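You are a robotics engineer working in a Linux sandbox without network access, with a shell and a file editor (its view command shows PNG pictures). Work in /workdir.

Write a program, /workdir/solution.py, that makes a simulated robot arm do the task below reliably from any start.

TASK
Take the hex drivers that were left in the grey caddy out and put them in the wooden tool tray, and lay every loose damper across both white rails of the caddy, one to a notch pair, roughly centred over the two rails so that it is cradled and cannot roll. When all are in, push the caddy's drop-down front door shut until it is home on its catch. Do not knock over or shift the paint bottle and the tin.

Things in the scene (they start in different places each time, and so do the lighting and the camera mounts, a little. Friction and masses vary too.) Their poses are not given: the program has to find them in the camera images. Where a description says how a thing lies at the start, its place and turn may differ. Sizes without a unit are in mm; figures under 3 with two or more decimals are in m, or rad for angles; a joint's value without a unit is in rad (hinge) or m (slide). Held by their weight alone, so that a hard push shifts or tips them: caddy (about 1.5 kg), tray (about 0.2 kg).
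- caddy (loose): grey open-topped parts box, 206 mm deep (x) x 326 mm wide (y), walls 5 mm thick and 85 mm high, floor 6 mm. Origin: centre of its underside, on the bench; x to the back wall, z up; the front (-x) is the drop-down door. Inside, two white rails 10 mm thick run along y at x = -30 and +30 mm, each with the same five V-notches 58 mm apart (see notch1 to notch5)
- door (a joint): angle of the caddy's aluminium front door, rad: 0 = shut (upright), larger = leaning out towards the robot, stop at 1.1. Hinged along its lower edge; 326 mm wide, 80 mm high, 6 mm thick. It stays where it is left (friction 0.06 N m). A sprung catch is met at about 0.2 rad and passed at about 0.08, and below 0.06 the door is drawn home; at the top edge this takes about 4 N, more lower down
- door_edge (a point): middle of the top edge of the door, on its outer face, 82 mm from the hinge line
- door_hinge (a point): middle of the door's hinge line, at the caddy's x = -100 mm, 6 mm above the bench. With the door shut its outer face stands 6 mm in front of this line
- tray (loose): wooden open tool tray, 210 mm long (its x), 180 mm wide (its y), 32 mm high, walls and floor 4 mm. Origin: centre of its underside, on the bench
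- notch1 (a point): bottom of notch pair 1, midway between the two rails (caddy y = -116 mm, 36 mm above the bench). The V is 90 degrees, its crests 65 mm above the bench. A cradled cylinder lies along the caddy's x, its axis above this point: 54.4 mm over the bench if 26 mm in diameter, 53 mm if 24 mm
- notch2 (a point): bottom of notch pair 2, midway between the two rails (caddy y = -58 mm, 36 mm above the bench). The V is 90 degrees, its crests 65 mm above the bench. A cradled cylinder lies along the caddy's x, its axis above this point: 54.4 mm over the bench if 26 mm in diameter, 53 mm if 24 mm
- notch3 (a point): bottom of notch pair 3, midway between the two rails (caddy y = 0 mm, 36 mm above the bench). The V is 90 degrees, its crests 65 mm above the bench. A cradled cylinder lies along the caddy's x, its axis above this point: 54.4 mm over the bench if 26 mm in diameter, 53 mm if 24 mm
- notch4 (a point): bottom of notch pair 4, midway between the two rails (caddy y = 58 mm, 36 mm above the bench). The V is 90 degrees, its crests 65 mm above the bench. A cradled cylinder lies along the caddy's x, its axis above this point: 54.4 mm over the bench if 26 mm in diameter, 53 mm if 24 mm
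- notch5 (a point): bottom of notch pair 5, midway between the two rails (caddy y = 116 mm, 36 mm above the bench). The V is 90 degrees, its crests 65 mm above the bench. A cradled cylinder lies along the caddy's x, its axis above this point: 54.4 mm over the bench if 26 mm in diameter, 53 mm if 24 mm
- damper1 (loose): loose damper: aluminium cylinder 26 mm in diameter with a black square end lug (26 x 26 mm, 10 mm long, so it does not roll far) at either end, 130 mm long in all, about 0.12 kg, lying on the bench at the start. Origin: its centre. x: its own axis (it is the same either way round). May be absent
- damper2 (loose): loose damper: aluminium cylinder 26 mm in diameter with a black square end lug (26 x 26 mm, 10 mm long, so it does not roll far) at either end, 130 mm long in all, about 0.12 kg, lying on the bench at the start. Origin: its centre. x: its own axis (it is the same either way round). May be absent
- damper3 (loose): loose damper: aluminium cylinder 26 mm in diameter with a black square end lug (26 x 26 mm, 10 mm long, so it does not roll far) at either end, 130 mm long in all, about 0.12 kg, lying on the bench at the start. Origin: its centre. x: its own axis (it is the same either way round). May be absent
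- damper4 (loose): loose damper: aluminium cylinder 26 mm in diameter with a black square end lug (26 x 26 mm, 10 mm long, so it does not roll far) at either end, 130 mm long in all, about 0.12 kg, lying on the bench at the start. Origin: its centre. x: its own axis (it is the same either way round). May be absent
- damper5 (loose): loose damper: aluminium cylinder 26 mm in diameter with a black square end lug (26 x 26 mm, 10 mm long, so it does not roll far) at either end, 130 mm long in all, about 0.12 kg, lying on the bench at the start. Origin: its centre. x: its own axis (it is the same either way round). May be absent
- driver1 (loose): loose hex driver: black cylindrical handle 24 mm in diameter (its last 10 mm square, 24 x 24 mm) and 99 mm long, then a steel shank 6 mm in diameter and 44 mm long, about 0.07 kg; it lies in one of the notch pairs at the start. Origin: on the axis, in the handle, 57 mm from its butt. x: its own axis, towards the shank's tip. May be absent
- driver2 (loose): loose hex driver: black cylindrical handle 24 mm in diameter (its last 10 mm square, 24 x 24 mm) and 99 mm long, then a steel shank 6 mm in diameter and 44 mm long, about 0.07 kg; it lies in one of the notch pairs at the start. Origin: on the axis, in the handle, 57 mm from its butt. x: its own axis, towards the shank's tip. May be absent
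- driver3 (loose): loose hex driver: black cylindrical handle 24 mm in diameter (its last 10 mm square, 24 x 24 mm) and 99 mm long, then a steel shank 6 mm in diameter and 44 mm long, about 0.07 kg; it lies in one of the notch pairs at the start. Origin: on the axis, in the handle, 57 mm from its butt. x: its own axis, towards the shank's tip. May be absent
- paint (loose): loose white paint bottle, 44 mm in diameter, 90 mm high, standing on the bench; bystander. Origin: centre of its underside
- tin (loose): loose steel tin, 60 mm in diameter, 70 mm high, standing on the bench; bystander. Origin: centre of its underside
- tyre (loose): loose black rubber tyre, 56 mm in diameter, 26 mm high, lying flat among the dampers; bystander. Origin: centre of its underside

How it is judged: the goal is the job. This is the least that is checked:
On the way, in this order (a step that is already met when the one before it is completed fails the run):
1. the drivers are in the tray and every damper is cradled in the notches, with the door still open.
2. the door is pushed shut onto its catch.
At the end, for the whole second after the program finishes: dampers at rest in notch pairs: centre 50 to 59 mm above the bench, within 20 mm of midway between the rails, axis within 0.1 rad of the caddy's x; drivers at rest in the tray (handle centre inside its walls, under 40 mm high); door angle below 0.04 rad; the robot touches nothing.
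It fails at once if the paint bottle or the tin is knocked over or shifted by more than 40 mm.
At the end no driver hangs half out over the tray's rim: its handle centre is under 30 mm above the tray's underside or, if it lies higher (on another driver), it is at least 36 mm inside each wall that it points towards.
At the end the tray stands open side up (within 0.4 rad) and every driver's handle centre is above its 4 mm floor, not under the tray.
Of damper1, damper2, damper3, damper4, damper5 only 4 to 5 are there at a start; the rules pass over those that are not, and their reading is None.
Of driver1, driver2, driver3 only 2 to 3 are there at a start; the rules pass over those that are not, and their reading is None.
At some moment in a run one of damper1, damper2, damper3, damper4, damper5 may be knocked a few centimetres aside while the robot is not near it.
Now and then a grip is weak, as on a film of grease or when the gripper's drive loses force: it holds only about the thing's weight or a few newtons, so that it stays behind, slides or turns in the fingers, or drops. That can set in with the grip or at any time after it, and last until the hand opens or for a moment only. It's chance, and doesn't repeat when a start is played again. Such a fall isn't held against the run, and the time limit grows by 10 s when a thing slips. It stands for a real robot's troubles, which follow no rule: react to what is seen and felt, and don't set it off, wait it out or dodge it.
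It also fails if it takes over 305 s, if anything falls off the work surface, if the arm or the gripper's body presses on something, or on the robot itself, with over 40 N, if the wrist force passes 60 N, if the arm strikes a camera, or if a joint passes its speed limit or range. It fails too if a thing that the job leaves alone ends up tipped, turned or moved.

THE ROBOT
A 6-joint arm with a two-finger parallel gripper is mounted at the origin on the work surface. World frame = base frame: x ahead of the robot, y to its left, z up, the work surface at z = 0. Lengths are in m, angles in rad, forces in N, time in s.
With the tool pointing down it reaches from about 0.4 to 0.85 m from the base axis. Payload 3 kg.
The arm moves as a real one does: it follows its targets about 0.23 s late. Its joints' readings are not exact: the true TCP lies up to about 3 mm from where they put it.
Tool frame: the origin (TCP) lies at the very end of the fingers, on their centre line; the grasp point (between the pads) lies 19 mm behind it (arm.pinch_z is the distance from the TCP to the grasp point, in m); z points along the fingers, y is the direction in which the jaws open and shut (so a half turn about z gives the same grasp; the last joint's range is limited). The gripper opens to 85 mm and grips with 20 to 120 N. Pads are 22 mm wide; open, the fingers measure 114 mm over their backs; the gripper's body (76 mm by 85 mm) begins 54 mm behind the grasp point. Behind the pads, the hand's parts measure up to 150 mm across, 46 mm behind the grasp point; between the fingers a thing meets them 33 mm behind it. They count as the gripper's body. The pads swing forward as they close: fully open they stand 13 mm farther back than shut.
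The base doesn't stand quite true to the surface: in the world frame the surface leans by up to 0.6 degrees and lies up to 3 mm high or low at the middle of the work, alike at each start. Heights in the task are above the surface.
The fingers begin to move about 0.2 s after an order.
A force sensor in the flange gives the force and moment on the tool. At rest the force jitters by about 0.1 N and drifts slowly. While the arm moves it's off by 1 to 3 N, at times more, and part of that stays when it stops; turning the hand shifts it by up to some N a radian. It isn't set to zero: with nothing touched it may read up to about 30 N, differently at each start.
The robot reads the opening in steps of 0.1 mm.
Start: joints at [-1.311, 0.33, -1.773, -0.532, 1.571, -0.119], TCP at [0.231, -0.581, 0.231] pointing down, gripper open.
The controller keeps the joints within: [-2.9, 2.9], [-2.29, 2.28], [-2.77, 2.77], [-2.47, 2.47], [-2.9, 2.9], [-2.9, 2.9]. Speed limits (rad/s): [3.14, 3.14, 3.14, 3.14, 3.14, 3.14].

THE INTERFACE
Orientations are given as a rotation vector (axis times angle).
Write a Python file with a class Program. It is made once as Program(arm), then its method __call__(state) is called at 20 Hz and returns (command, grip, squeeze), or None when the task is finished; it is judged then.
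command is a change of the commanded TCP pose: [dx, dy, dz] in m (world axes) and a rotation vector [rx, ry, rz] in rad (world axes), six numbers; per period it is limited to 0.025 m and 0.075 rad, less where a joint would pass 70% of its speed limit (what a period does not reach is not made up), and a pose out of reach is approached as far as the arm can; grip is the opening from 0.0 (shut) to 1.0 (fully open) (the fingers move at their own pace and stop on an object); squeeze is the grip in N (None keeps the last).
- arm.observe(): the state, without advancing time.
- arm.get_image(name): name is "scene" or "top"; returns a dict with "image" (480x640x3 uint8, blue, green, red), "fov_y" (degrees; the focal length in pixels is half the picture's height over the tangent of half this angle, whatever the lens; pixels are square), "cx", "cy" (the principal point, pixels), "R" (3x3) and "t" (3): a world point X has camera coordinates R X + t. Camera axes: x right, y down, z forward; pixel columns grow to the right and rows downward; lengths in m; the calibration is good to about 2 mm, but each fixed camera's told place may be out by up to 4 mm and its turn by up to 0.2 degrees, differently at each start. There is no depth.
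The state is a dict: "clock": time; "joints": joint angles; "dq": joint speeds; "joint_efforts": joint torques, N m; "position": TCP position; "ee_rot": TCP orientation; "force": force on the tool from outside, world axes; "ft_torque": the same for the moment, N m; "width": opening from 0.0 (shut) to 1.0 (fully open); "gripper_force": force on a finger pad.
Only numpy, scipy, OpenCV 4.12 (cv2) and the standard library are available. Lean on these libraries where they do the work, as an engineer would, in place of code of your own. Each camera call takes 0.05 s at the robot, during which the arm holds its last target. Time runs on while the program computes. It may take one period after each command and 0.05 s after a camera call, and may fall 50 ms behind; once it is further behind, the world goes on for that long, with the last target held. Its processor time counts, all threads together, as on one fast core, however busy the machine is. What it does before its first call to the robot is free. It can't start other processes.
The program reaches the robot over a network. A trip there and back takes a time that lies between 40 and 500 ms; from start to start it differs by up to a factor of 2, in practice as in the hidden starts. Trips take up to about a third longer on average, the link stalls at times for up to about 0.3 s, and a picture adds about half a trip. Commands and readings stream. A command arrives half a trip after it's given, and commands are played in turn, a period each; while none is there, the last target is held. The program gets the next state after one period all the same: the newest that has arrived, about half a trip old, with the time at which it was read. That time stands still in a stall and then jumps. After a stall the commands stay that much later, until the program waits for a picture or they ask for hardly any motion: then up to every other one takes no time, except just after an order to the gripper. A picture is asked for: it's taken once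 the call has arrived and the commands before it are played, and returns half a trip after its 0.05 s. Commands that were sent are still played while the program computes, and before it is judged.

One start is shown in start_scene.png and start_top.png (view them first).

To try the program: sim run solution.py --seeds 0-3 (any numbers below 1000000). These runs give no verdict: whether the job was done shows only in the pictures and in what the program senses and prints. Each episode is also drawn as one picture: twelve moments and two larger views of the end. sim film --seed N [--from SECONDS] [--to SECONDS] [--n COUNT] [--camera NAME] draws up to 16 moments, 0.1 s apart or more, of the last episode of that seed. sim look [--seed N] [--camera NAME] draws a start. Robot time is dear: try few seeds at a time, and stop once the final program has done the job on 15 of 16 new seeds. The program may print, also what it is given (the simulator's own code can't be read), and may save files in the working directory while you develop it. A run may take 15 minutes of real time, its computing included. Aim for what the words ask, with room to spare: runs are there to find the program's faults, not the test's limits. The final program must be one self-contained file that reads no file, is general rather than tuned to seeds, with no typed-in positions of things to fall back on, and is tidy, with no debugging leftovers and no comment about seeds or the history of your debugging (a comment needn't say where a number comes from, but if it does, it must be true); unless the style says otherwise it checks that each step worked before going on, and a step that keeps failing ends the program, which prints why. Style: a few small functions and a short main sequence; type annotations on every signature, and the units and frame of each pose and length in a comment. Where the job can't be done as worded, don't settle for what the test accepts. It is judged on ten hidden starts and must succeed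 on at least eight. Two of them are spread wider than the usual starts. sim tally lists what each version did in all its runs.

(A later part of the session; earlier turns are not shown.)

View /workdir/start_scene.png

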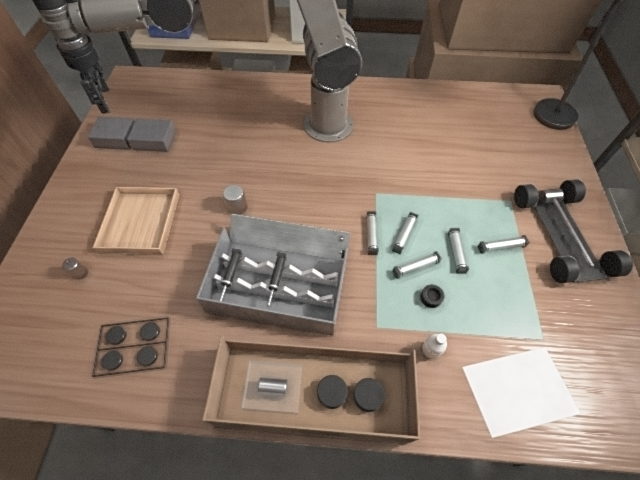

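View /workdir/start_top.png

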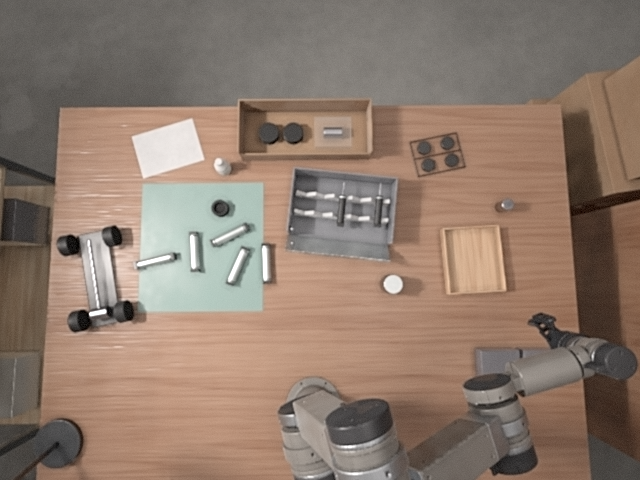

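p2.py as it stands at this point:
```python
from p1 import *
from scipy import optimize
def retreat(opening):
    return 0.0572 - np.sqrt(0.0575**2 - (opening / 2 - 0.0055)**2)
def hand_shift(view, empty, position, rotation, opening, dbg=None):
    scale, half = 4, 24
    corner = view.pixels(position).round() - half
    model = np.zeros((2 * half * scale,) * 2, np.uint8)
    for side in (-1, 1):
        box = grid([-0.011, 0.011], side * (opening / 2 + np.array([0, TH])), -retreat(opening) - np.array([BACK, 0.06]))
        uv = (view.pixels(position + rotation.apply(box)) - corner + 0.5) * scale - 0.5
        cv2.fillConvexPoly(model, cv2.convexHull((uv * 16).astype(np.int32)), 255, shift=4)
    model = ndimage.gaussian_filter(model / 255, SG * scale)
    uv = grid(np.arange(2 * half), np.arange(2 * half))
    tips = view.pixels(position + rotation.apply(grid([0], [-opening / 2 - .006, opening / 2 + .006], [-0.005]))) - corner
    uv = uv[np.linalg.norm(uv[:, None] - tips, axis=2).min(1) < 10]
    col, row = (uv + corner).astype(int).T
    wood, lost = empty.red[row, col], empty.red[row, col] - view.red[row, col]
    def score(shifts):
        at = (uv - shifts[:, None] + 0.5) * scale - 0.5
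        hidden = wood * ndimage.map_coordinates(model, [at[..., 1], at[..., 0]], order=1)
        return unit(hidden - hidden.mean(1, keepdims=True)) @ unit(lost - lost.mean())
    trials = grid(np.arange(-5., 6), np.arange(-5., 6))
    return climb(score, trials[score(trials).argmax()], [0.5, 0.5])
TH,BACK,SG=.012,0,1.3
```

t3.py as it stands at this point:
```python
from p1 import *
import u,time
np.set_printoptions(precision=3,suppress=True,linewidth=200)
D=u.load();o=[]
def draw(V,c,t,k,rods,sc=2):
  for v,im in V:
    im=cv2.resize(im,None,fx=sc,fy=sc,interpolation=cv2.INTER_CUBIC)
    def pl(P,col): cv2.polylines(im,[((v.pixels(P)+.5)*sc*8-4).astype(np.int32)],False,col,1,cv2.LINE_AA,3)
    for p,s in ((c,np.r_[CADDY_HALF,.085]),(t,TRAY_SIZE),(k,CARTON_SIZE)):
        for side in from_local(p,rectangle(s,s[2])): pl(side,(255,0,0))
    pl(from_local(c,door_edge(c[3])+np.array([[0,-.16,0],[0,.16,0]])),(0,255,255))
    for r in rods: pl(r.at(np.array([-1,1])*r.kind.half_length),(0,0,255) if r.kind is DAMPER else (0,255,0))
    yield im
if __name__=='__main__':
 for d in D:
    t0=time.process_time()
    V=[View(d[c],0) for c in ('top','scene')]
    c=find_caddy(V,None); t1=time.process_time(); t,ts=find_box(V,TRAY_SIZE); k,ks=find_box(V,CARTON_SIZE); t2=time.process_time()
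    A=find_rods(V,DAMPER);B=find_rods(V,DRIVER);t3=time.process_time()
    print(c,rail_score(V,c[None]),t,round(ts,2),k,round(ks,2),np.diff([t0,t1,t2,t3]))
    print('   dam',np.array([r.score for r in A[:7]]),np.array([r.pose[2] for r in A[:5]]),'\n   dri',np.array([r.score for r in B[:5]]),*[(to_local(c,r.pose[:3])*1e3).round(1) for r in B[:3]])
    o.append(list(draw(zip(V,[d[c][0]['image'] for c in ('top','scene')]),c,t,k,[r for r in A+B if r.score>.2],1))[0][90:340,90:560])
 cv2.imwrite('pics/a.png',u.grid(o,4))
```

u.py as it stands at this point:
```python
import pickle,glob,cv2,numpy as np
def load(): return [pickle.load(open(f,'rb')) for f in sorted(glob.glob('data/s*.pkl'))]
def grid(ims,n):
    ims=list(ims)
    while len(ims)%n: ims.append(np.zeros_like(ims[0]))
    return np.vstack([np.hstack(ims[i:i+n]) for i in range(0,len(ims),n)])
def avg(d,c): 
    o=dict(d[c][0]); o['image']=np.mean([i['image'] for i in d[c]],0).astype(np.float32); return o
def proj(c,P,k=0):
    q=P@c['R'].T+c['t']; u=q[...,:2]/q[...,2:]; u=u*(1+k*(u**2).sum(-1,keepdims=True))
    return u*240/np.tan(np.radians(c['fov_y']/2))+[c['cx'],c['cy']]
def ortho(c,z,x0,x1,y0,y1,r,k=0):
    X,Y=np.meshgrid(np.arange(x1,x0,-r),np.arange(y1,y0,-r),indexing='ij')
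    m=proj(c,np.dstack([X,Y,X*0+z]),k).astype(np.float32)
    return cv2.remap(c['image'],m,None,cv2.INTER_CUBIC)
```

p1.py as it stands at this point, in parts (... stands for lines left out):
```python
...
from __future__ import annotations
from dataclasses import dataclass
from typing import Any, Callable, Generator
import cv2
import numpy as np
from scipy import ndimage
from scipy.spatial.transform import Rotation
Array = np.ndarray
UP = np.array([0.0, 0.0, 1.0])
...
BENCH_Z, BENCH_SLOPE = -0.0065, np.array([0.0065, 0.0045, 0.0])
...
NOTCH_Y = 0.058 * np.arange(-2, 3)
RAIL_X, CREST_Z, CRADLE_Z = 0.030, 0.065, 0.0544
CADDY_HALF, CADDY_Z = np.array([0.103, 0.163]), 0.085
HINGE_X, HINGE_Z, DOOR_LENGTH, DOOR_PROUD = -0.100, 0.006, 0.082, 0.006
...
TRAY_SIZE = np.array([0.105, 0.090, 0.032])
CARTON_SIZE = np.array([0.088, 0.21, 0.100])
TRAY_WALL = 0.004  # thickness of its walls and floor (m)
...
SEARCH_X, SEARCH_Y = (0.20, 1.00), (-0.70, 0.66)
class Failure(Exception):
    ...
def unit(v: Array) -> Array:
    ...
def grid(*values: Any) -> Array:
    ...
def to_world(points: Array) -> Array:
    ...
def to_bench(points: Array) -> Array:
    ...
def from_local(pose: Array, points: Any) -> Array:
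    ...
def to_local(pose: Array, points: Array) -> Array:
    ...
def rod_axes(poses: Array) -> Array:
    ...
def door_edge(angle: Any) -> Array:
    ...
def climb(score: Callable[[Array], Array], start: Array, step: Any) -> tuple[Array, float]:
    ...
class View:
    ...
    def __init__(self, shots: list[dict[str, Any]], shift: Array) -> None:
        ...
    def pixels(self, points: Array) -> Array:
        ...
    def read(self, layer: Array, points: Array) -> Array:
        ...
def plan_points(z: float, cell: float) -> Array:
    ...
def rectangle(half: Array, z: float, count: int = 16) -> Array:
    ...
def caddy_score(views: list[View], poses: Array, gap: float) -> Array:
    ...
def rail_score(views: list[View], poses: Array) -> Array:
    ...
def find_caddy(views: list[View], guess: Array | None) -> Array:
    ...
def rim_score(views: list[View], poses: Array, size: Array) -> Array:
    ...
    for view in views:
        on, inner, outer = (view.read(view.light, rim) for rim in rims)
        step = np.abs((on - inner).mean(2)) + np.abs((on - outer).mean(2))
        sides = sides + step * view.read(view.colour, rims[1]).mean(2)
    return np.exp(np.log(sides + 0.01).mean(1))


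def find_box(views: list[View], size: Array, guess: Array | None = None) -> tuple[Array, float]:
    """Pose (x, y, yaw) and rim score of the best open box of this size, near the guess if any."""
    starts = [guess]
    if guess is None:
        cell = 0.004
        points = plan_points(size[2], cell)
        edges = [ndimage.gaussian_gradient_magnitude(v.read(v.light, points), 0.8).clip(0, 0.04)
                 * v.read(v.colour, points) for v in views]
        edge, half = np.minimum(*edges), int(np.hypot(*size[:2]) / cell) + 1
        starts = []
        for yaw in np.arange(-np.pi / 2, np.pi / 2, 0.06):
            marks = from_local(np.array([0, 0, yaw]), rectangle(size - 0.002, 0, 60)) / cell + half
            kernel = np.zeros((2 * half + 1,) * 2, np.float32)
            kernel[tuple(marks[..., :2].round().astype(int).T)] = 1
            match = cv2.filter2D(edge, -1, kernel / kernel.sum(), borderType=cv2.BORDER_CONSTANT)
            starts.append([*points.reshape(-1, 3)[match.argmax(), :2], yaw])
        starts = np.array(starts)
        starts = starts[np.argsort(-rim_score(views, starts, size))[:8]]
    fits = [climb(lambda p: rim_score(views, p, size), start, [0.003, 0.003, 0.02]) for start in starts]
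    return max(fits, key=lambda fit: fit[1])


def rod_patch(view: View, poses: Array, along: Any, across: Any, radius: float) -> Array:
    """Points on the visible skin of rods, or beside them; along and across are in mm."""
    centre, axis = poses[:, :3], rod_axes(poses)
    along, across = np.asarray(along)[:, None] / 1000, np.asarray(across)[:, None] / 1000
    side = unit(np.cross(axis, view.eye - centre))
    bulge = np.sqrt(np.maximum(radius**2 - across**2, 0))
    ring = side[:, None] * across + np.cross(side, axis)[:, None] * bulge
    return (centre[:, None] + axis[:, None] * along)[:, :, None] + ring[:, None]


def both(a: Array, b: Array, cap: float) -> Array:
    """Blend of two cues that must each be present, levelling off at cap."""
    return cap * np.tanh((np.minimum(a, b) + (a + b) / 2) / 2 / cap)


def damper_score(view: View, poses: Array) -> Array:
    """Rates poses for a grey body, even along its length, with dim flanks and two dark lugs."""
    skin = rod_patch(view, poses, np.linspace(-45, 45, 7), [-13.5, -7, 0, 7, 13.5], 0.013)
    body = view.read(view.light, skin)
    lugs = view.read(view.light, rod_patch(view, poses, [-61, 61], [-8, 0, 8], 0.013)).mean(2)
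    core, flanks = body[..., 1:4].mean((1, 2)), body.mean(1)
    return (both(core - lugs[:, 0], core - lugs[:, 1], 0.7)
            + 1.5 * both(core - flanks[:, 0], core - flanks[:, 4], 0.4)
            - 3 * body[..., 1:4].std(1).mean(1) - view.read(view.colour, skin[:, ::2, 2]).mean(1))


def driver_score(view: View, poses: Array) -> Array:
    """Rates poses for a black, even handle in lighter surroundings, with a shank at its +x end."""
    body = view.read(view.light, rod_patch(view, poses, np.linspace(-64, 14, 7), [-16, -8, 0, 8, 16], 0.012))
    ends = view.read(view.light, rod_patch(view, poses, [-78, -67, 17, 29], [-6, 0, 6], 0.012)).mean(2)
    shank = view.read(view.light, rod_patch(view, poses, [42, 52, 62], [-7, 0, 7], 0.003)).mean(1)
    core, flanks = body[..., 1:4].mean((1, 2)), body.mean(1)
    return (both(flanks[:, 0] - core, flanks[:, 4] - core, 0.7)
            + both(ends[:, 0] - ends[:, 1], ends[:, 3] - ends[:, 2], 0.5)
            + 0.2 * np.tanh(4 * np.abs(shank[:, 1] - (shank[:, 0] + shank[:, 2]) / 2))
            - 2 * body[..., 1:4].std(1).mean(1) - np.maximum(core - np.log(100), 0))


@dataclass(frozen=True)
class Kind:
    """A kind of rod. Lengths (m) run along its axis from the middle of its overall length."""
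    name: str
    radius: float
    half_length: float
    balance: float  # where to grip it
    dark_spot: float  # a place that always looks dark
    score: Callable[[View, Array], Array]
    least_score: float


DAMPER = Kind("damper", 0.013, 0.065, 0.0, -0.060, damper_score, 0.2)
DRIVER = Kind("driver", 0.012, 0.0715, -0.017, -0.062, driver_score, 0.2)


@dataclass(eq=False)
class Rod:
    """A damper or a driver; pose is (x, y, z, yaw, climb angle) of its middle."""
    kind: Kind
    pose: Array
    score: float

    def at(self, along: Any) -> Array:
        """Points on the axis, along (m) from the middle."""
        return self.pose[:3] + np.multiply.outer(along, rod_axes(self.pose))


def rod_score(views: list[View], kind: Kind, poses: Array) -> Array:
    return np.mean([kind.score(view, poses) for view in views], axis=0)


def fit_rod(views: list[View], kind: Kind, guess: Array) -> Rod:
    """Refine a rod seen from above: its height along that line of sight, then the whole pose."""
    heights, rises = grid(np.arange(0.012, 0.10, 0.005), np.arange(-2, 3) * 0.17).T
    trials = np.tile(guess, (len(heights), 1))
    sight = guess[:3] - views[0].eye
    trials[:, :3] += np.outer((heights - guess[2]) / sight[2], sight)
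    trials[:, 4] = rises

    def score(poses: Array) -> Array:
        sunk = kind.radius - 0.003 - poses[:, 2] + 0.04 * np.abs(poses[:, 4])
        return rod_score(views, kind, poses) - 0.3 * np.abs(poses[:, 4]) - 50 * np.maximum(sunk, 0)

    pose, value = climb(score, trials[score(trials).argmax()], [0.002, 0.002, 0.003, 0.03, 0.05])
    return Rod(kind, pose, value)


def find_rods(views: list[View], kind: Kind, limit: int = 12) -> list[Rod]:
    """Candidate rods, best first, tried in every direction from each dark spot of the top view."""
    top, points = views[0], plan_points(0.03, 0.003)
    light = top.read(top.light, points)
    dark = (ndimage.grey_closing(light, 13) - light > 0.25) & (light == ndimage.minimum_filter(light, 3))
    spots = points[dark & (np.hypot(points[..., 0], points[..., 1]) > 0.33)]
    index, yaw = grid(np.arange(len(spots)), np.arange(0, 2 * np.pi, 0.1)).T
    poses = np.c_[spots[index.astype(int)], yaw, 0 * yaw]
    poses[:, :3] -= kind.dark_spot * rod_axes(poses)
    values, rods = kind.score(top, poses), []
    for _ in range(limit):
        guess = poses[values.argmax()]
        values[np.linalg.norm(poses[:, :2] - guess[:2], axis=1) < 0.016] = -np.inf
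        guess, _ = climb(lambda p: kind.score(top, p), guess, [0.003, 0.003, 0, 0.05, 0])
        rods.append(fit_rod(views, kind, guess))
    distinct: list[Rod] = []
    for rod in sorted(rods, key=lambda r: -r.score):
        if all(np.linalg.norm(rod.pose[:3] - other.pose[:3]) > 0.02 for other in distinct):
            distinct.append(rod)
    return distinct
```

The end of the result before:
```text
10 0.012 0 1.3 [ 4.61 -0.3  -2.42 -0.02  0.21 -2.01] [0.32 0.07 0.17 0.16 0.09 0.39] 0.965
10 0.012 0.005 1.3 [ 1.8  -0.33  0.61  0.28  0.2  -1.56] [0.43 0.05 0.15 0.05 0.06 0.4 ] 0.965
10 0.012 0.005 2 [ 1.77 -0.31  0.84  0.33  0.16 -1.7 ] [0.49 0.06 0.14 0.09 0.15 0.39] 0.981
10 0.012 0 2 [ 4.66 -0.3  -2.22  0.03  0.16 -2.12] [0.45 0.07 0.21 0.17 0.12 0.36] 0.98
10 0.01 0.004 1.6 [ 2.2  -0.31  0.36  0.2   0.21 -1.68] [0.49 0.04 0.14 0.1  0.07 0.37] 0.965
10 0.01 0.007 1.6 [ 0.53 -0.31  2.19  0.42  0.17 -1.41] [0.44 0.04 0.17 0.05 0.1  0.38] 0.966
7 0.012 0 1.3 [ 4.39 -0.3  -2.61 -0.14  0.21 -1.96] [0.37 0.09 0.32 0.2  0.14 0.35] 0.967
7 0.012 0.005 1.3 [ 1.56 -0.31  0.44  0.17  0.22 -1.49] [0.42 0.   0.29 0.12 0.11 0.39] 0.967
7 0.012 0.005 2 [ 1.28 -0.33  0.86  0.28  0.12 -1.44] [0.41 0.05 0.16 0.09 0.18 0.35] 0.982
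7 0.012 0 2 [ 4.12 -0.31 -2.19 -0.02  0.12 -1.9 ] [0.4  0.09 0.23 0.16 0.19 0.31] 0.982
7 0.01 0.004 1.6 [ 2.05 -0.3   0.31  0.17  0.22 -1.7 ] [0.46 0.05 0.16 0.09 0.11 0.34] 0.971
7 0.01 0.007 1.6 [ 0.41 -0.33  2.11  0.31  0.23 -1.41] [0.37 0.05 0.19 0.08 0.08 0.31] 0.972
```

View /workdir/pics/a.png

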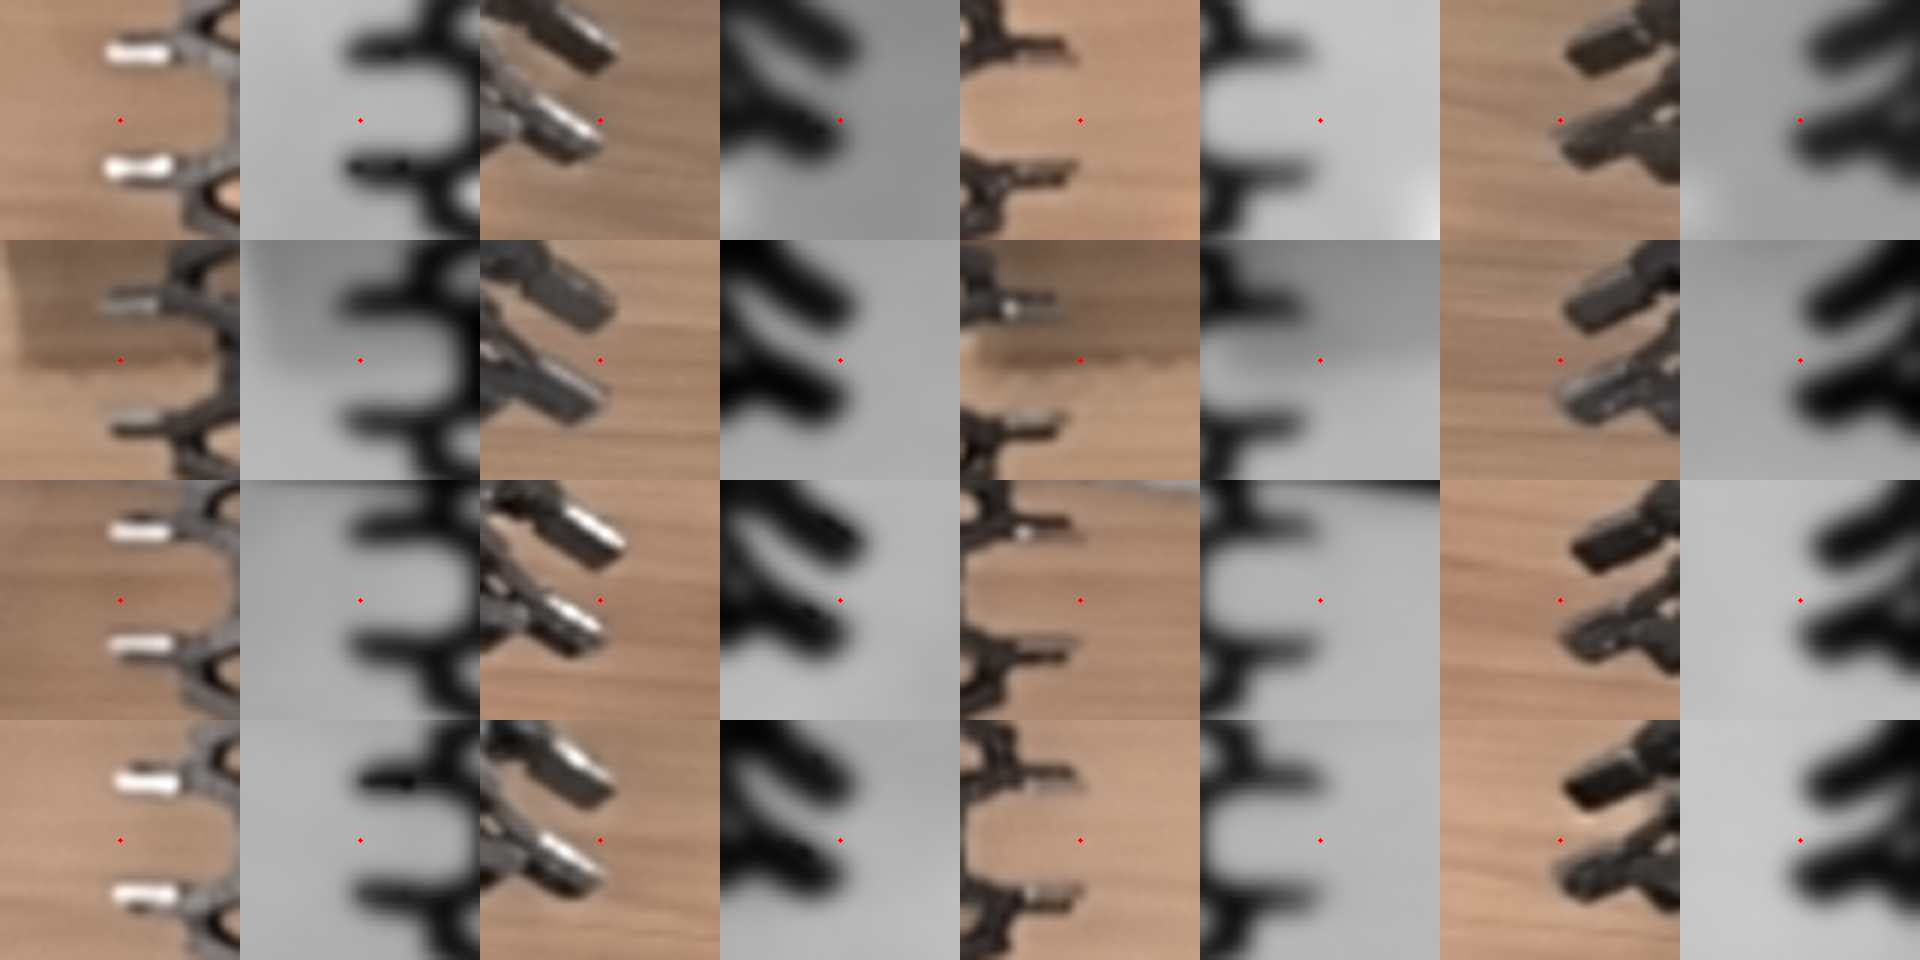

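```bash
cd /workdir; cat > t5.py <<'E'
import p2,u,glob,pickle
from p2 import *
np.set_printoptions(precision=1,suppress=True,linewidth=200)
F=[pickle.load(open(f,'rb'))[1] for f in sorted(glob.glob('data/e3*'),key=lambda f:int(f[8:-4]))]
p2.BACK,p2.SG=.005,2
out=[];raw=[];cal=[];o=[]
def mat(v):
    r=[]
    for ax,c,span in ((0,.29,(.2,.4)),(0,.71,(.32,.45)),(1,.16,(.32,.42)),(1,.56,(.6,.68))):
        t=np.arange(-.02,.02,.0005); P=grid(c+t,np.linspace(*span,40),[0]).reshape(len(t),40,3)
        if ax: P=P[...,[1,0,2]]
        g=np.abs(ndimage.gaussian_filter1d(np.median(v.read(v.red,P),1),3,order=1))**3; r.append((c+g@t/g.sum())*1e3)
    return r
for P in F:
    S=[]
    for c,b in (('top',[-.9,.15]),('scene',[-.42,-.16])):
        st=P[1]['st']; s,v=p2.hand_shift(View(P[1][c],0),View(P[0][c],0),to_bench(st['position']),Rotation.from_rotvec(st['ee_rot']),st['width']*.085); S.append(s+b)
    out.append(dict(start=[P[0]['top'],P[0]['scene']],look=[P[2]['top'],P[2]['scene']],shift=S))
    V=[View(P[2][c],s) for c,s in zip(('top','scene'),S)]
    raw.append([mat(View(P[2][c],0)) for c in ('top','scene')]); cal.append([mat(v) for v in V])
    c=find_caddy(V,None)
    poses=np.c_[from_local(c,grid([.015],NOTCH_Y,[.053])),[c[2]]*5,[0]*5]
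    row=[]
    for v in V:
        pts=rod_patch(v,poses,np.arange(-95,85,1.),np.arange(-29,29,1.),0)
        im=np.mean([s['image'] for s in P[2]['top' if v is V[0] else 'scene']],0)
        row.append(np.hstack(np.stack([v.read(im[...,k],pts) for k in range(3)],-1)))
    o.append(np.hstack(row))
print(np.mean(raw,0),np.std(raw,0),np.mean(cal,0),np.std(cal,0),sep='\n')
pickle.dump(out,open('data/cal.pkl','wb'));cv2.imwrite('pics/a.png',u.grid(o,3).astype('uint8'))
E
python3 t5.py
```

View /workdir/pics/a.png

```text
[[289.8 711.3 160.7 561.8]
 [288.1 710.  160.5 561.5]]
[[3.  3.3 2.1 2.7]
 [3.6 2.5 1.8 2.3]]
[[289.2 710.6 157.  558. ]
 [286.9 709.3 157.9 559.4]]
[[0.6 0.6 1.3 1.8]
 [0.8 1.1 1.2 1.2]]
```

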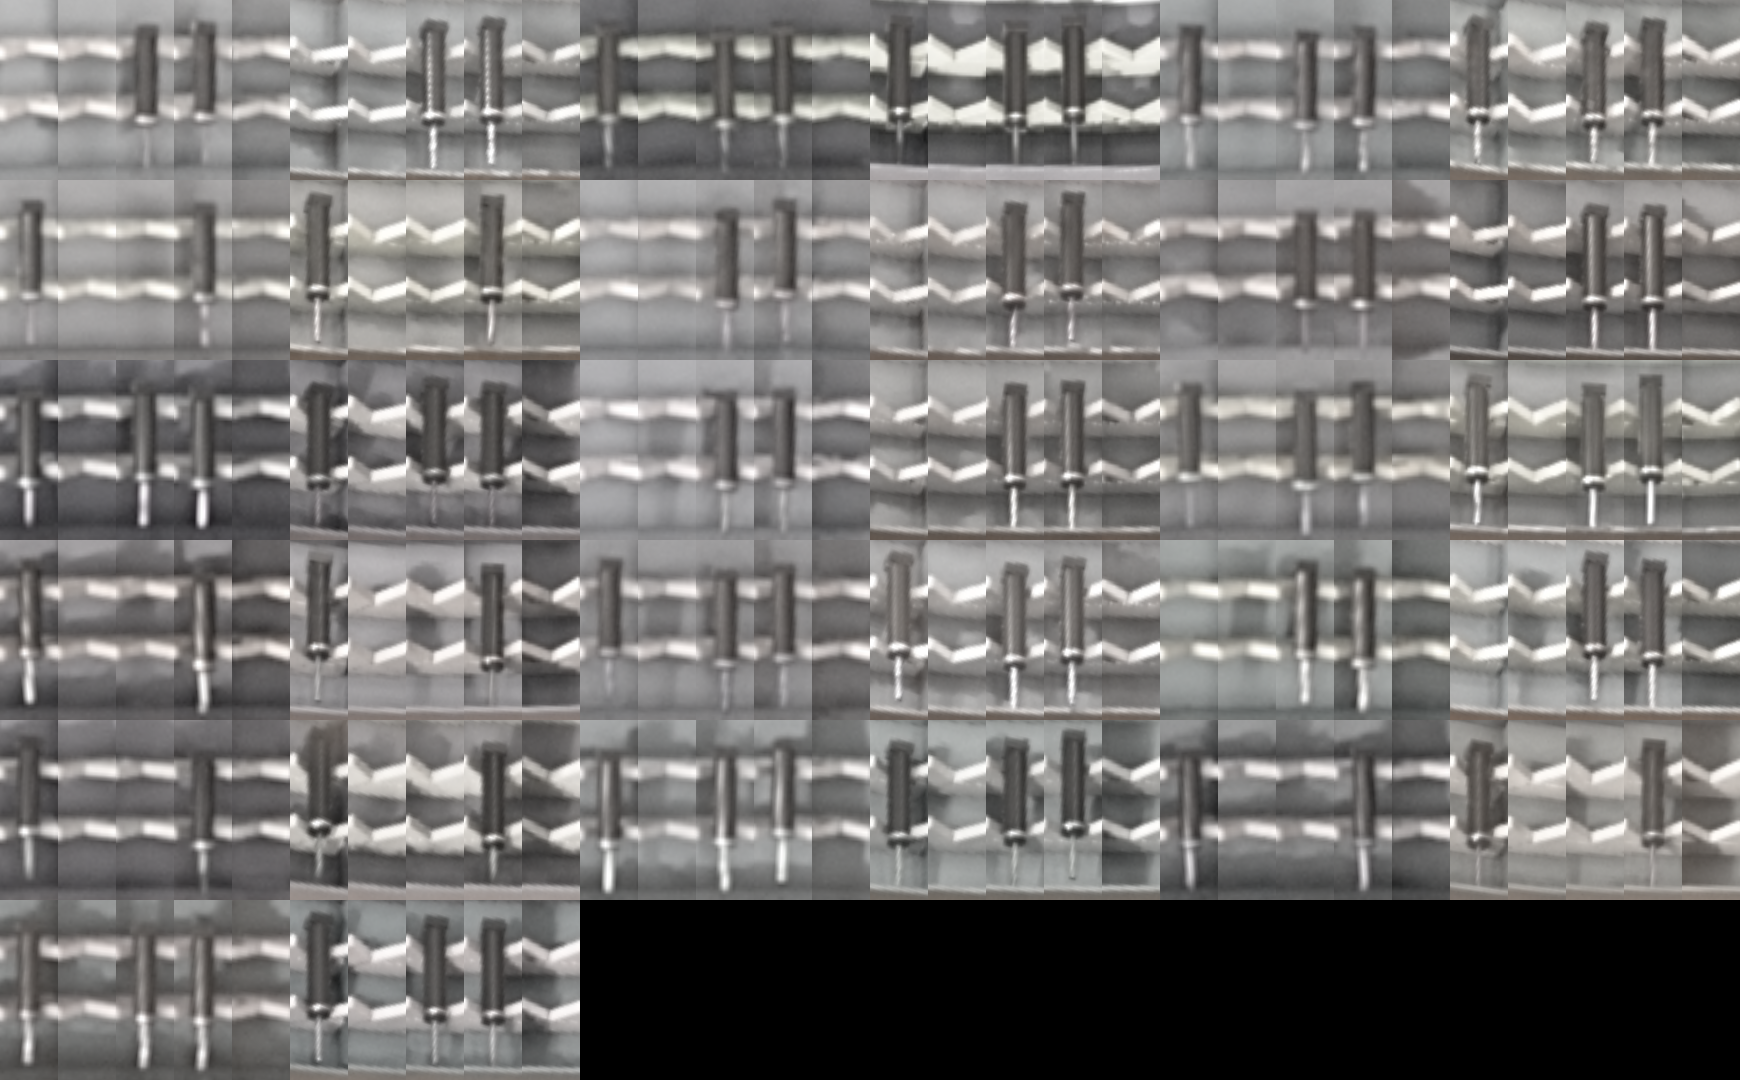

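```bash
cd /workdir; python3 - <<'E'
s=open('p1.py').read()
a=s.index("def damper_score");
s=s[:a]+'''def damper_score(view: View, poses: Array) -> Array:
    """Rates poses for a grey body, even along its length, with dim flanks and two dark lugs."""
    skin = rod_patch(view, poses, np.linspace(-45, 45, 7), [-13.5, -7, 0, 7, 13.5], 0.013)
    body = view.read(view.light, skin)
    lugs = view.read(view.light, rod_patch(view, poses, [-61, 61], [-8, 0, 8], 0.013)).mean(2)
    colour = view.read(view.colour, rod_patch(view, poses, [-40, 0, 40], [-19, 0, 19], 0.013)).mean(1)
    core, flanks = body[..., 1:4].mean((1, 2)), body.mean(1)
    return (both(core - lugs[:, 0], core - lugs[:, 1], 0.7)
            + 1.5 * both(core - flanks[:, 0], core - flanks[:, 4], 0.4)
            + both(colour[:, 0] - colour[:, 1], colour[:, 2] - colour[:, 1], 0.4)
            - 3 * body[..., 1:4].std(1).mean(1) - 0.5 * colour[:, 1])


def driver_score(view: View, poses: Array) -> Array:
    """Rates poses for an even, black-edged handle with a bright collar and shank towards +x."""
    skin = rod_patch(view, poses, np.linspace(-58, 12, 7), [-17, -9, 0, 9, 17], 0.012)
    body = view.read(view.light, skin)
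    ends = view.read(view.light, rod_patch(view, poses, [-78, -66, 16, 25], [-6, 0, 6], 0.012)).mean(2)
    shank = view.read(view.light, rod_patch(view, poses, [40, 50, 60], [-7, 0, 7], 0.003)).mean(1)
    across = body.mean(1)
    edges = across[:, [1, 3]].mean(1)
    return (both(across[:, 0] - across[:, 1], across[:, 4] - across[:, 3], 0.6)
            + both(ends[:, 0] - ends[:, 1], ends[:, 3] - ends[:, 2], 0.5)
            + both(shank[:, 1] - shank[:, 0], shank[:, 1] - shank[:, 2], 0.3)
            - 2 * body[..., 1:4].std(1).mean(1) - np.maximum(edges - np.log(120), 0))


@dataclass(frozen=True)
class Kind:
    """A kind of rod. Lengths (m) run along its axis from the middle of its overall length."""
    name: str
    radius: float
    half_length: float
    balance: float  # where to grip it
    dark_spot: float  # a place that always looks dark
    score: Callable[[View, Array], Array]


DAMPER = Kind("damper", 0.013, 0.065, 0.0, -0.060, damper_score)
DRIVER = Kind("driver", 0.012, 0.0715, -0.017, -0.064, driver_score)


@dataclass(eq=False)
class Rod:
    """A damper or a driver; pose is (x, y, z, yaw, climb angle) of its middle."""
    kind: Kind
    pose: Array
    score: float = 0.0

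    def at(self, along: Any) -> Array:
        """Points on the axis, along (m) from the middle."""
        return self.pose[:3] + np.multiply.outer(along, rod_axes(self.pose))

    def spine(self) -> Array:
        """Points on the axis from end to end."""
        return self.at(np.linspace(-1, 1, 15) * self.kind.half_length)


def fit_rod(views: list[View], kind: Kind, guess: Array) -> Rod:
    """The rod that best fits the views near the guessed pose, lying level if in doubt."""
    def score(poses: Array) -> Array:
        sunk = kind.radius - 0.002 - poses[:, 2] + 0.04 * np.abs(poses[:, 4])
        seen = np.mean([kind.score(view, poses) for view in views], axis=0)
        return seen - 0.4 * np.abs(poses[:, 4]) - 50 * np.maximum(sunk, 0)

    heights, rises = grid(np.arange(0.012, 0.10, 0.004), np.arange(-3, 4) * 0.17).T
    sight = guess[:3] - views[0].eye
    trials = np.tile(guess, (len(heights), 1))
    trials[:, :3] += np.outer((heights - guess[2]) / sight[2], sight)
    trials[:, 4] = rises
    return Rod(kind, *climb(score, trials[score(trials).argmax()], [0.002, 0.002, 0.003, 0.03, 0.05]))


def search_rods(views: list[View], kind: Kind, allowed: Callable[[Array], Array]) -> list[Rod]:
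    """Rods tried in every direction from each dark spot of the top view, at allowed points."""
    top, points = views[0], plan_points(0.03, 0.003)
    light = top.read(top.light, points)
    dark = (ndimage.grey_closing(light, 13) - light > 0.15) & (light == ndimage.minimum_filter(light, 3))
    spots = points[dark][allowed(points[dark])]
    index, yaw = grid(np.arange(len(spots)), np.arange(0, 2 * np.pi, 0.08)).T
    poses = np.c_[spots[index.astype(int)], yaw, 0 * yaw]
    poses[:, :3] -= kind.dark_spot * rod_axes(poses)
    poses = poses[allowed(poses[:, :3]) | allowed(poses[:, :3] - kind.dark_spot * rod_axes(poses))]
    values, rods = kind.score(top, poses), []
    while len(rods) < 12 and len(poses):
        guess, _ = climb(lambda p: kind.score(top, p), poses[values.argmax()], [0.003, 0.003, 0, 0.05, 0])
        rods.append(fit_rod(views, kind, guess))
        others = np.linalg.norm(poses[:, :2] - poses[values.argmax(), :2], axis=1) > 0.016
        poses, values = poses[others], values[others]
    return rods


def best_rods(rods: list[Rod], count: int, least_score: float) -> list[Rod]:
    """At most count of the best-scoring rods, no two of them in the same place."""
    chosen: list[Rod] = []
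    for rod in sorted(rods, key=lambda r: -r.score):
        gaps = [np.linalg.norm(rod.spine()[:, None] - other.spine(), axis=2).min(1) for other in chosen]
        if rod.score > least_score and all(np.mean(gap < 0.018) < 0.25 for gap in gaps):
            chosen.append(rod)
    return chosen[:count]


def within(pose: Array, half: Array, points: Array) -> Array:
    """Which points lie over the rectangle of these half sizes (m) at pose (x, y, yaw)."""
    return (np.abs(to_local(pose, points)[..., :2]) < half[:2]).all(-1)


def find_round_things(views: list[View]) -> Array:
    """Rows (x, y, radius, height) for the bottle and tin (pale) and the tyre and wheels (black)."""
    cell, found = 0.003, []
    disc, sheet = (cv2.getStructuringElement(cv2.MORPH_ELLIPSE, (n, n)) for n in (11, 29))
    for black, z, height in ((True, 0.02, 0.055), (False, 0.055, 0.09)):
        points, mask = plan_points(z, cell), 1
        for view in views:
            light, colour = view.read(view.light, points), view.read(view.colour, points)
            mask = mask & (light < np.log(105) if black else (colour < 0.45) & (light > np.log(105)))
        mask = mask.astype(np.uint8)
        mask = cv2.morphologyEx(cv2.morphologyEx(mask, cv2.MORPH_TOPHAT, sheet), cv2.MORPH_OPEN, disc)
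        _, _, stats, centres = cv2.connectedComponentsWithStats(mask)
        for area, (col, row) in zip(stats[1:, cv2.CC_STAT_AREA], centres[1:]):
            radius = cell * np.sqrt(area / np.pi) + 0.002
            found.append([*points[round(row), round(col), :2], radius, height])
    return np.reshape(found, (-1, 4))
'''
s=s.replace("guess: Array | None = None) -> tuple[Array, float]:","allowed: Callable[[Array], Array]) -> tuple[Array, float]:")
a=s.index("def find_box");b=s.index("def rod_patch")
s=s[:a]+'''def find_box(views: list[View], size: Array, allowed: Callable[[Array], Array]) -> tuple[Array, float]:
    """Pose (x, y, yaw) and rim score of the best open box of this size centred at an allowed point."""
    cell = 0.004
    points = plan_points(size[2], cell)
    edge = np.min([ndimage.gaussian_gradient_magnitude(v.read(v.light, points), 0.8).clip(0, 0.04)
                   * v.read(v.colour, points) for v in views], axis=0)
    half, free, starts = int(np.hypot(*size[:2]) / cell) + 1, allowed(points), []
    for yaw in np.arange(-np.pi / 2, np.pi / 2, 0.06):
        marks = from_local(np.array([0, 0, yaw]), rectangle(size - 0.002, 0, 60)) / cell + half
        kernel = np.zeros((2 * half + 1,) * 2, np.float32)
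        kernel[tuple(marks[..., :2].round().astype(int).T)] = 1
        match = cv2.filter2D(edge, -1, kernel, borderType=cv2.BORDER_CONSTANT) * free
        starts.append([*points.reshape(-1, 3)[match.argmax(), :2], yaw])
    starts = np.array(starts)
    likely = starts[np.argsort(-rim_score(views, starts, size))[:8]]
    return max((fit_box(views, size, start) for start in likely), key=lambda fit: fit[1])


'''+s[b:]
s=s.replace("def find_box",'''def fit_box(views: list[View], size: Array, guess: Array) -> tuple[Array, float]:
    """Pose (x, y, yaw) and rim score of the open box of this size near the guess."""
    return climb(lambda p: rim_score(views, p, size), guess, [0.003, 0.003, 0.02])


def find_box''')
open('p1.py','w').write(s)
E
cat > t6.py <<'E'
from p1 import *
from t3 import draw
import u,time,pickle
np.set_printoptions(precision=2,suppress=True,linewidth=220)
o=[]
for d in pickle.load(open('data/cal.pkl','rb')):
    V=[View(a,s) for a,s in zip(d['look'],d['shift'])];V0=[View(a,s) for a,s in zip(d['start'],d['shift'])]
    c=find_caddy(V,None); k,ks=find_box(V,CARTON_SIZE,lambda p:~within(c,CADDY_HALF,p))
    free=lambda p:~within(c,CADDY_HALF,p)&~within(k,CARTON_SIZE,p)
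    t,ts=find_box(V,TRAY_SIZE,free)
    A=best_rods(search_rods(V,DAMPER,free),9,-9)
    B=[]
    for y in NOTCH_Y:
        P=np.array([[*from_local(c,[x*s,y,.053]),c[2]+(s<0)*np.pi,0] for s in (1,-1) for x in np.arange(-.005,.036,.002)])
        sc=np.mean([driver_score(v,P) for v in V],0); B.append(fit_rod(V,DRIVER,P[sc.argmax()]))
    print(c,t,round(ts,2),round(ks,2), climb(lambda P:np.array([rim_score(V,p[None,:3],p[3:])[0] for p in P]),np.r_[k,CARTON_SIZE],[.002,.002,0,.002,.002,.004])[0][3:]*1e3)
    print('   dam',np.array([r.score for r in A[:7]]),np.array([r.pose[2] for r in A[:4]])*1e3,np.array([r.pose[4] for r in A[:4]]),'\n   dri',np.array([r.score for r in B]),*[((to_local(c,r.pose[:3])-[0,y,0])*1e3).round(1) for y,r in zip(NOTCH_Y,B) if r.score>.3])
    im=list(draw(zip(V,[a[0]['image'] for a in d['look']]),c,t,k,[r for r in A+B if r.score>.3],1))[0]
    for x,y,r,h in find_round_things(V0): cv2.circle(im,tuple(V[0].pixels(np.array([x,y,h/2])).round().astype(int).tolist()),int(r*330),(255,0,255) if h>.06 else (255,255,0))
    o.append(im[90:340,70:540])
cv2.imwrite('pics/a.png',u.grid(o,4))
E
OMP_NUM_THREADS=1 python3 t6.py
```

View /workdir/pics/a.png

```text
[ 0.64 -0.16 -0.11  0.66] [ 0.46 -0.48  0.05] 0.48 0.5 [ 83.5 211.5  97. ]
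   dam [1.1  1.06 1.04 1.04 0.43 0.21 0.2 ] [11.62 15.25 16.75 11.25] [0. 0. 0. 0.] 
   dri [-0.52 -0.55  0.71  0.59 -0.4 ] [12.9 -0.1 47.6] [10.2  0.6 48.2]
[ 0.63 -0.08  0.11  0.72] [ 0.41 -0.41 -0.02] 0.65 0.8 [ 90.5 206.   96. ]
   dam [1.03 0.95 0.82 0.75 0.67 0.51 0.45] [20.38 20.38 18.63 16.38] [-0.03 -0.02  0.01  0.  ] 
   dri [ 0.62 -0.45  0.6   0.6  -0.45] [11.2 -0.4 49.4] [16.5  0.2 53.9] [ 9.5  0.4 52.8]
[ 0.57 -0.11 -0.1   0.53] [ 0.54 -0.44 -0.09] 0.55 0.5 [ 89.75 210.75  97.5 ]
   dam [1.13 1.11 1.07 0.98 0.95 0.44 0.26] [12.37 16.75 16.75 19.  ] [0. 0. 0. 0.] 
   dri [ 0.71 -0.53  0.73  0.68 -0.41] [12.6  0.3 51.3] [18.8  1.1 54.6] [15.6  1.3 55. ]
[ 0.63 -0.09  0.02  0.76] [ 0.38 -0.41 -0.06] 0.37 0.43 [ 93.5 210.  101.5]
   dam [1.05 0.99 0.99 0.97 0.36 0.3  0.19] [14.5  13.12 14.62 15.62] [0. 0. 0. 0.] 
   dri [ 0.67 -0.51 -0.53  0.6  -0.4 ] [ 8.5  0.9 50.9] [11.2  1.  52.8]
[ 0.62 -0.04 -0.1   0.79] [ 0.42 -0.32 -0.07] 0.47 0.32 [ 94.   202.25  98.5 ]
   dam [0.89 0.89 0.88 0.82 0.25 0.19 0.18] [16.   20.5  17.5  18.25] [0. 0. 0. 0.] 
   dri [-0.46 -0.41  0.73  0.59 -0.41] [16.4  0.4 50.1] [ 6.4  0.7 50.1]
[ 0.65 -0.17 -0.02  0.74] [ 0.55 -0.46 -0.04] 0.57 0.73 [ 89.  211.   94.5]
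   dam [0.94 0.89 0.86 0.6  0.59 0.52 0.39] [12.37 14.88 14.88 11.25] [ 0.   -0.02 -0.01  0.  ] 
   dri [-0.45 -0.47  0.69  0.7  -0.2 ] [17.3 -0.1 47.2] [18.   0.2 47.9]
[ 0.63 -0.16 -0.05  0.45] [ 0.48 -0.43 -0.09] 0.62 0.83 [ 90.25 211.    81.  ]
   dam [1.14 1.08 0.91 0.87 0.82 0.38 0.33] [19.25 14.88 12.75 14.5 ] [0. 0. 0. 0.] 
   dri [ 0.74 -0.3   0.52  0.63 -0.34] [15.5 -0.6 47.1] [10.7  0.3 49. ] [16.9  0.9 50.9]
[ 0.62 -0.04 -0.07  0.76] [ 0.56 -0.34  0.07] 0.62 0.4 [ 93.25 207.5   97.  ]
   dam [1.14 1.07 0.92 0.57 0.41 0.33 0.24] [12.   11.62 14.25 11.25] [0. 0. 0. 0.] 
   dri [-0.56 -0.32  0.68  0.67 -0.29] [18.2  0.8 53.1] [16.1  1.1 52.8]
[ 0.64 -0.02  0.07  0.46] [ 0.48 -0.47 -0.02] 0.39 0.42 [ 92.75 211.75  96.  ]
   dam [1.14 1.09 1.07 1.07 0.4  0.37 0.36] [16.   18.12 16.75 15.38] [0. 0. 0. 0.] 
   dri [ 0.52 -0.52  0.67  0.62 -0.47] [15.2 -3.2 25.4] [19.5  1.2 53.1] [ 9.8  1.8 53.7]
[ 0.62 -0.01  0.06  0.41] [ 0.47 -0.36  0.08] 0.64 0.76 [ 89.75 210.    93.  ]
   dam [1.13 1.   0.94 0.83 0.79 0.48 0.18] [12.   19.75 17.12 11.25] [ 0.    0.   -0.01 -0.01] 
   dri [ 0.61 -0.31 -0.24  0.58 -0.26] [11.5 -2.9 27.6] [16.6  2.  45.6]
[ 0.61 -0.1  -0.08  0.6 ] [ 0.49 -0.39  0.06] 0.48 0.38 [ 95.75 209.5  105.  ]
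   dam [1.1  1.03 1.03 0.96 0.87 0.36 0.18] [11.25 15.12 11.25 15.62] [0. 0. 0. 0.] 
   dri [ 0.67 -0.48  0.64  0.64 -0.35] [ 6.9 -0.2 49. ] [17.9  0.8 51.3] [12.3  0.5 50.2]
[ 0.6  -0.07 -0.11  0.83] [ 0.38 -0.47 -0.07] 0.62 0.44 [ 79.5 209.   91. ]
   dam [1.23 0.97 0.95 0.95 0.92 0.49 0.28] [17.88 12.75 13.75 13.38] [0. 0. 0. 0.] 
   dri [-0.55 -0.33  0.68  0.7  -0.27] [ 8.   1.3 52.8] [16.3  1.4 55. ]
[ 0.58 -0.11 -0.08  0.82] [ 0.42 -0.45 -0.08] 0.66 0.83 [ 90.   209.75  88.5 ]
   dam [1.29 1.08 1.04 1.02 0.91 0.47 0.31] [20.75 13.38 13.38 17.12] [ 0.   -0.01  0.    0.  ] 
   dri [ 0.66 -0.36 -0.39  0.83 -0.31] [ 4.4  1.5 57.5] [18.7  0.6 56. ]
[ 0.64 -0.05 -0.06  0.83] [ 0.46 -0.44 -0.1 ] 0.59 0.73 [ 89.75 210.5   86.5 ]
   dam [1.19 1.13 0.95 0.9  0.87 0.45 0.29] [16.38 12.38 11.25 12.  ] [0. 0. 0. 0.] 
   dri [ 0.77 -0.35  0.66  0.75 -0.33] [17.1  1.4 55.6] [14.6  1.3 56. ] [ 5.6  0.8 52.4]
[ 0.63 -0.15  0.09  0.64] [ 0.45 -0.54  0.05] 0.68 0.78 [ 89.25 209.    94.5 ]
   dam [1.06 0.99 0.9  0.85 0.8  0.56 0.38] [13.12 13.   15.25 13.12] [ 0.   -0.01  0.    0.  ] 
   dri [ 0.67 -0.34 -0.3   0.63 -0.18] [16.7  0.3 52.8] [15.8  0.6 55.4]
[ 0.62 -0.12 -0.11  0.63] [ 0.47 -0.4  -0.04] 0.42 0.72 [ 89.  210.5  80.5]
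   dam [0.99 0.88 0.78 0.73 0.71 0.46 0.3 ] [11.25 11.25 11.62 12.  ] [ 0.    0.   -0.01  0.  ] 
   dri [ 0.64 -0.41  0.68  0.72 -0.43] [ 7.7  0.4 49.8] [12.1  1.  53.9] [10.9  0.7 46.4]
```

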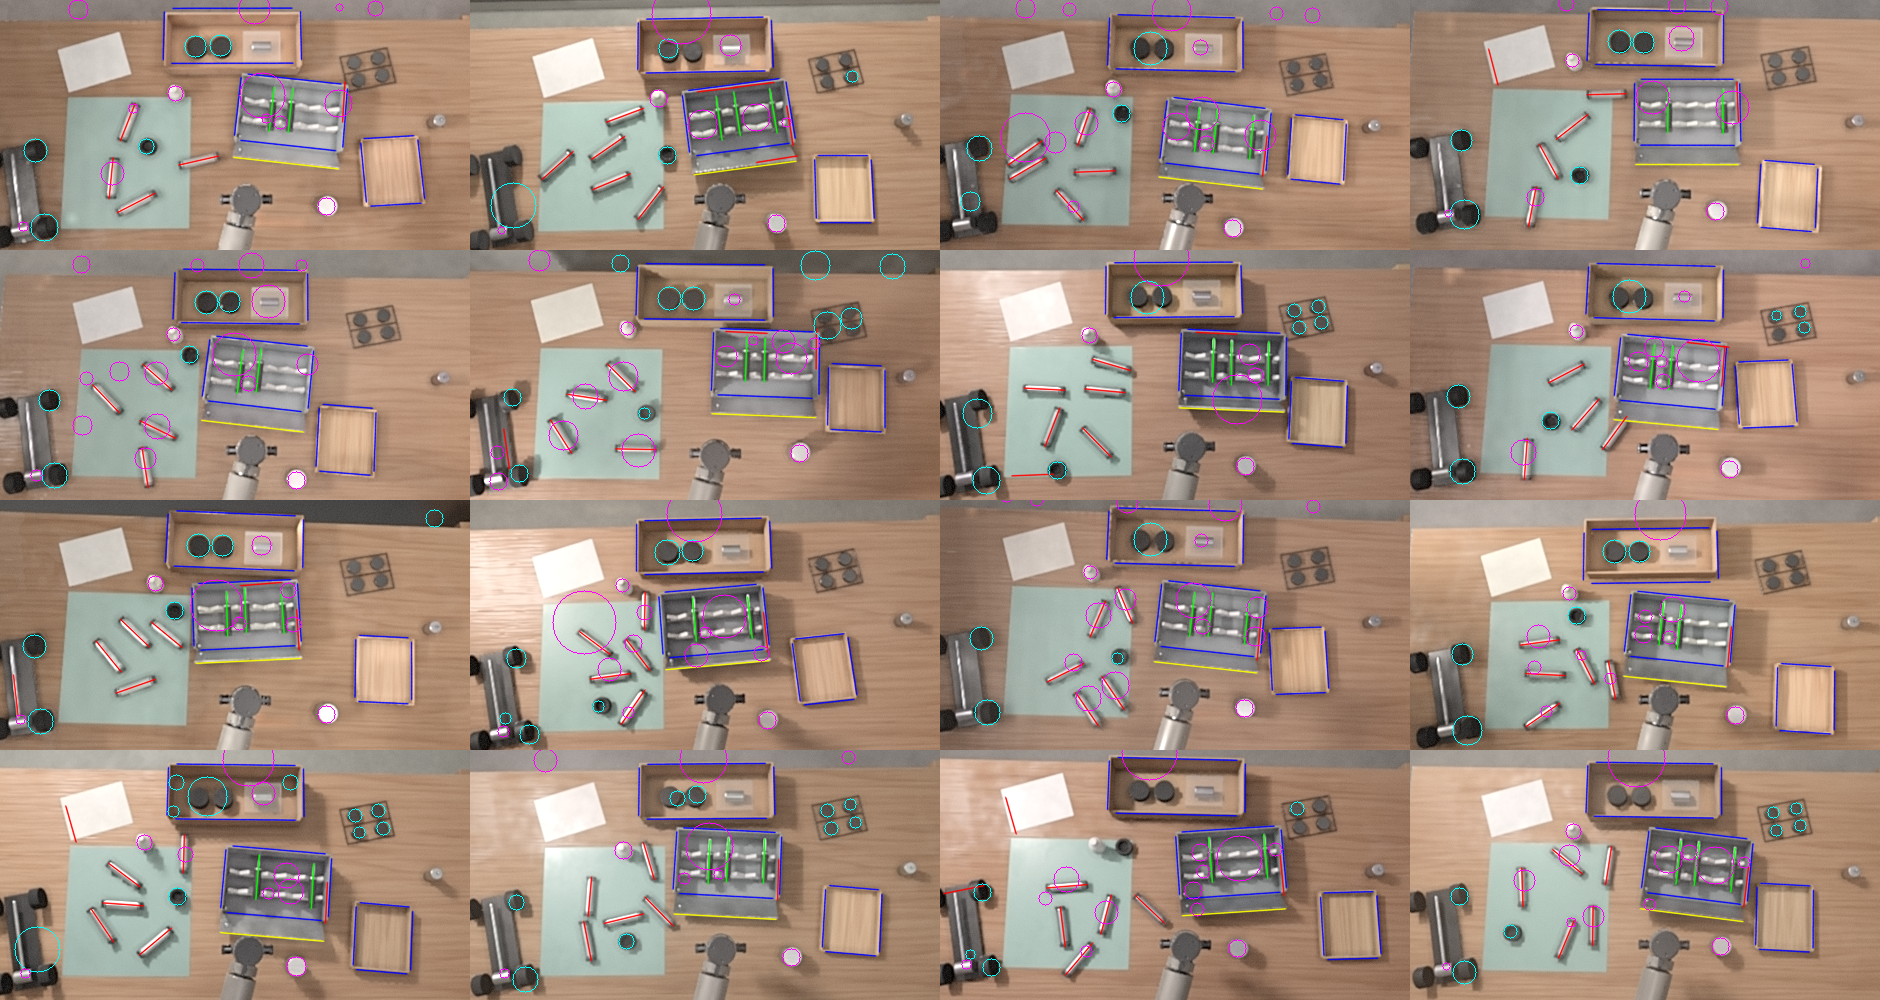

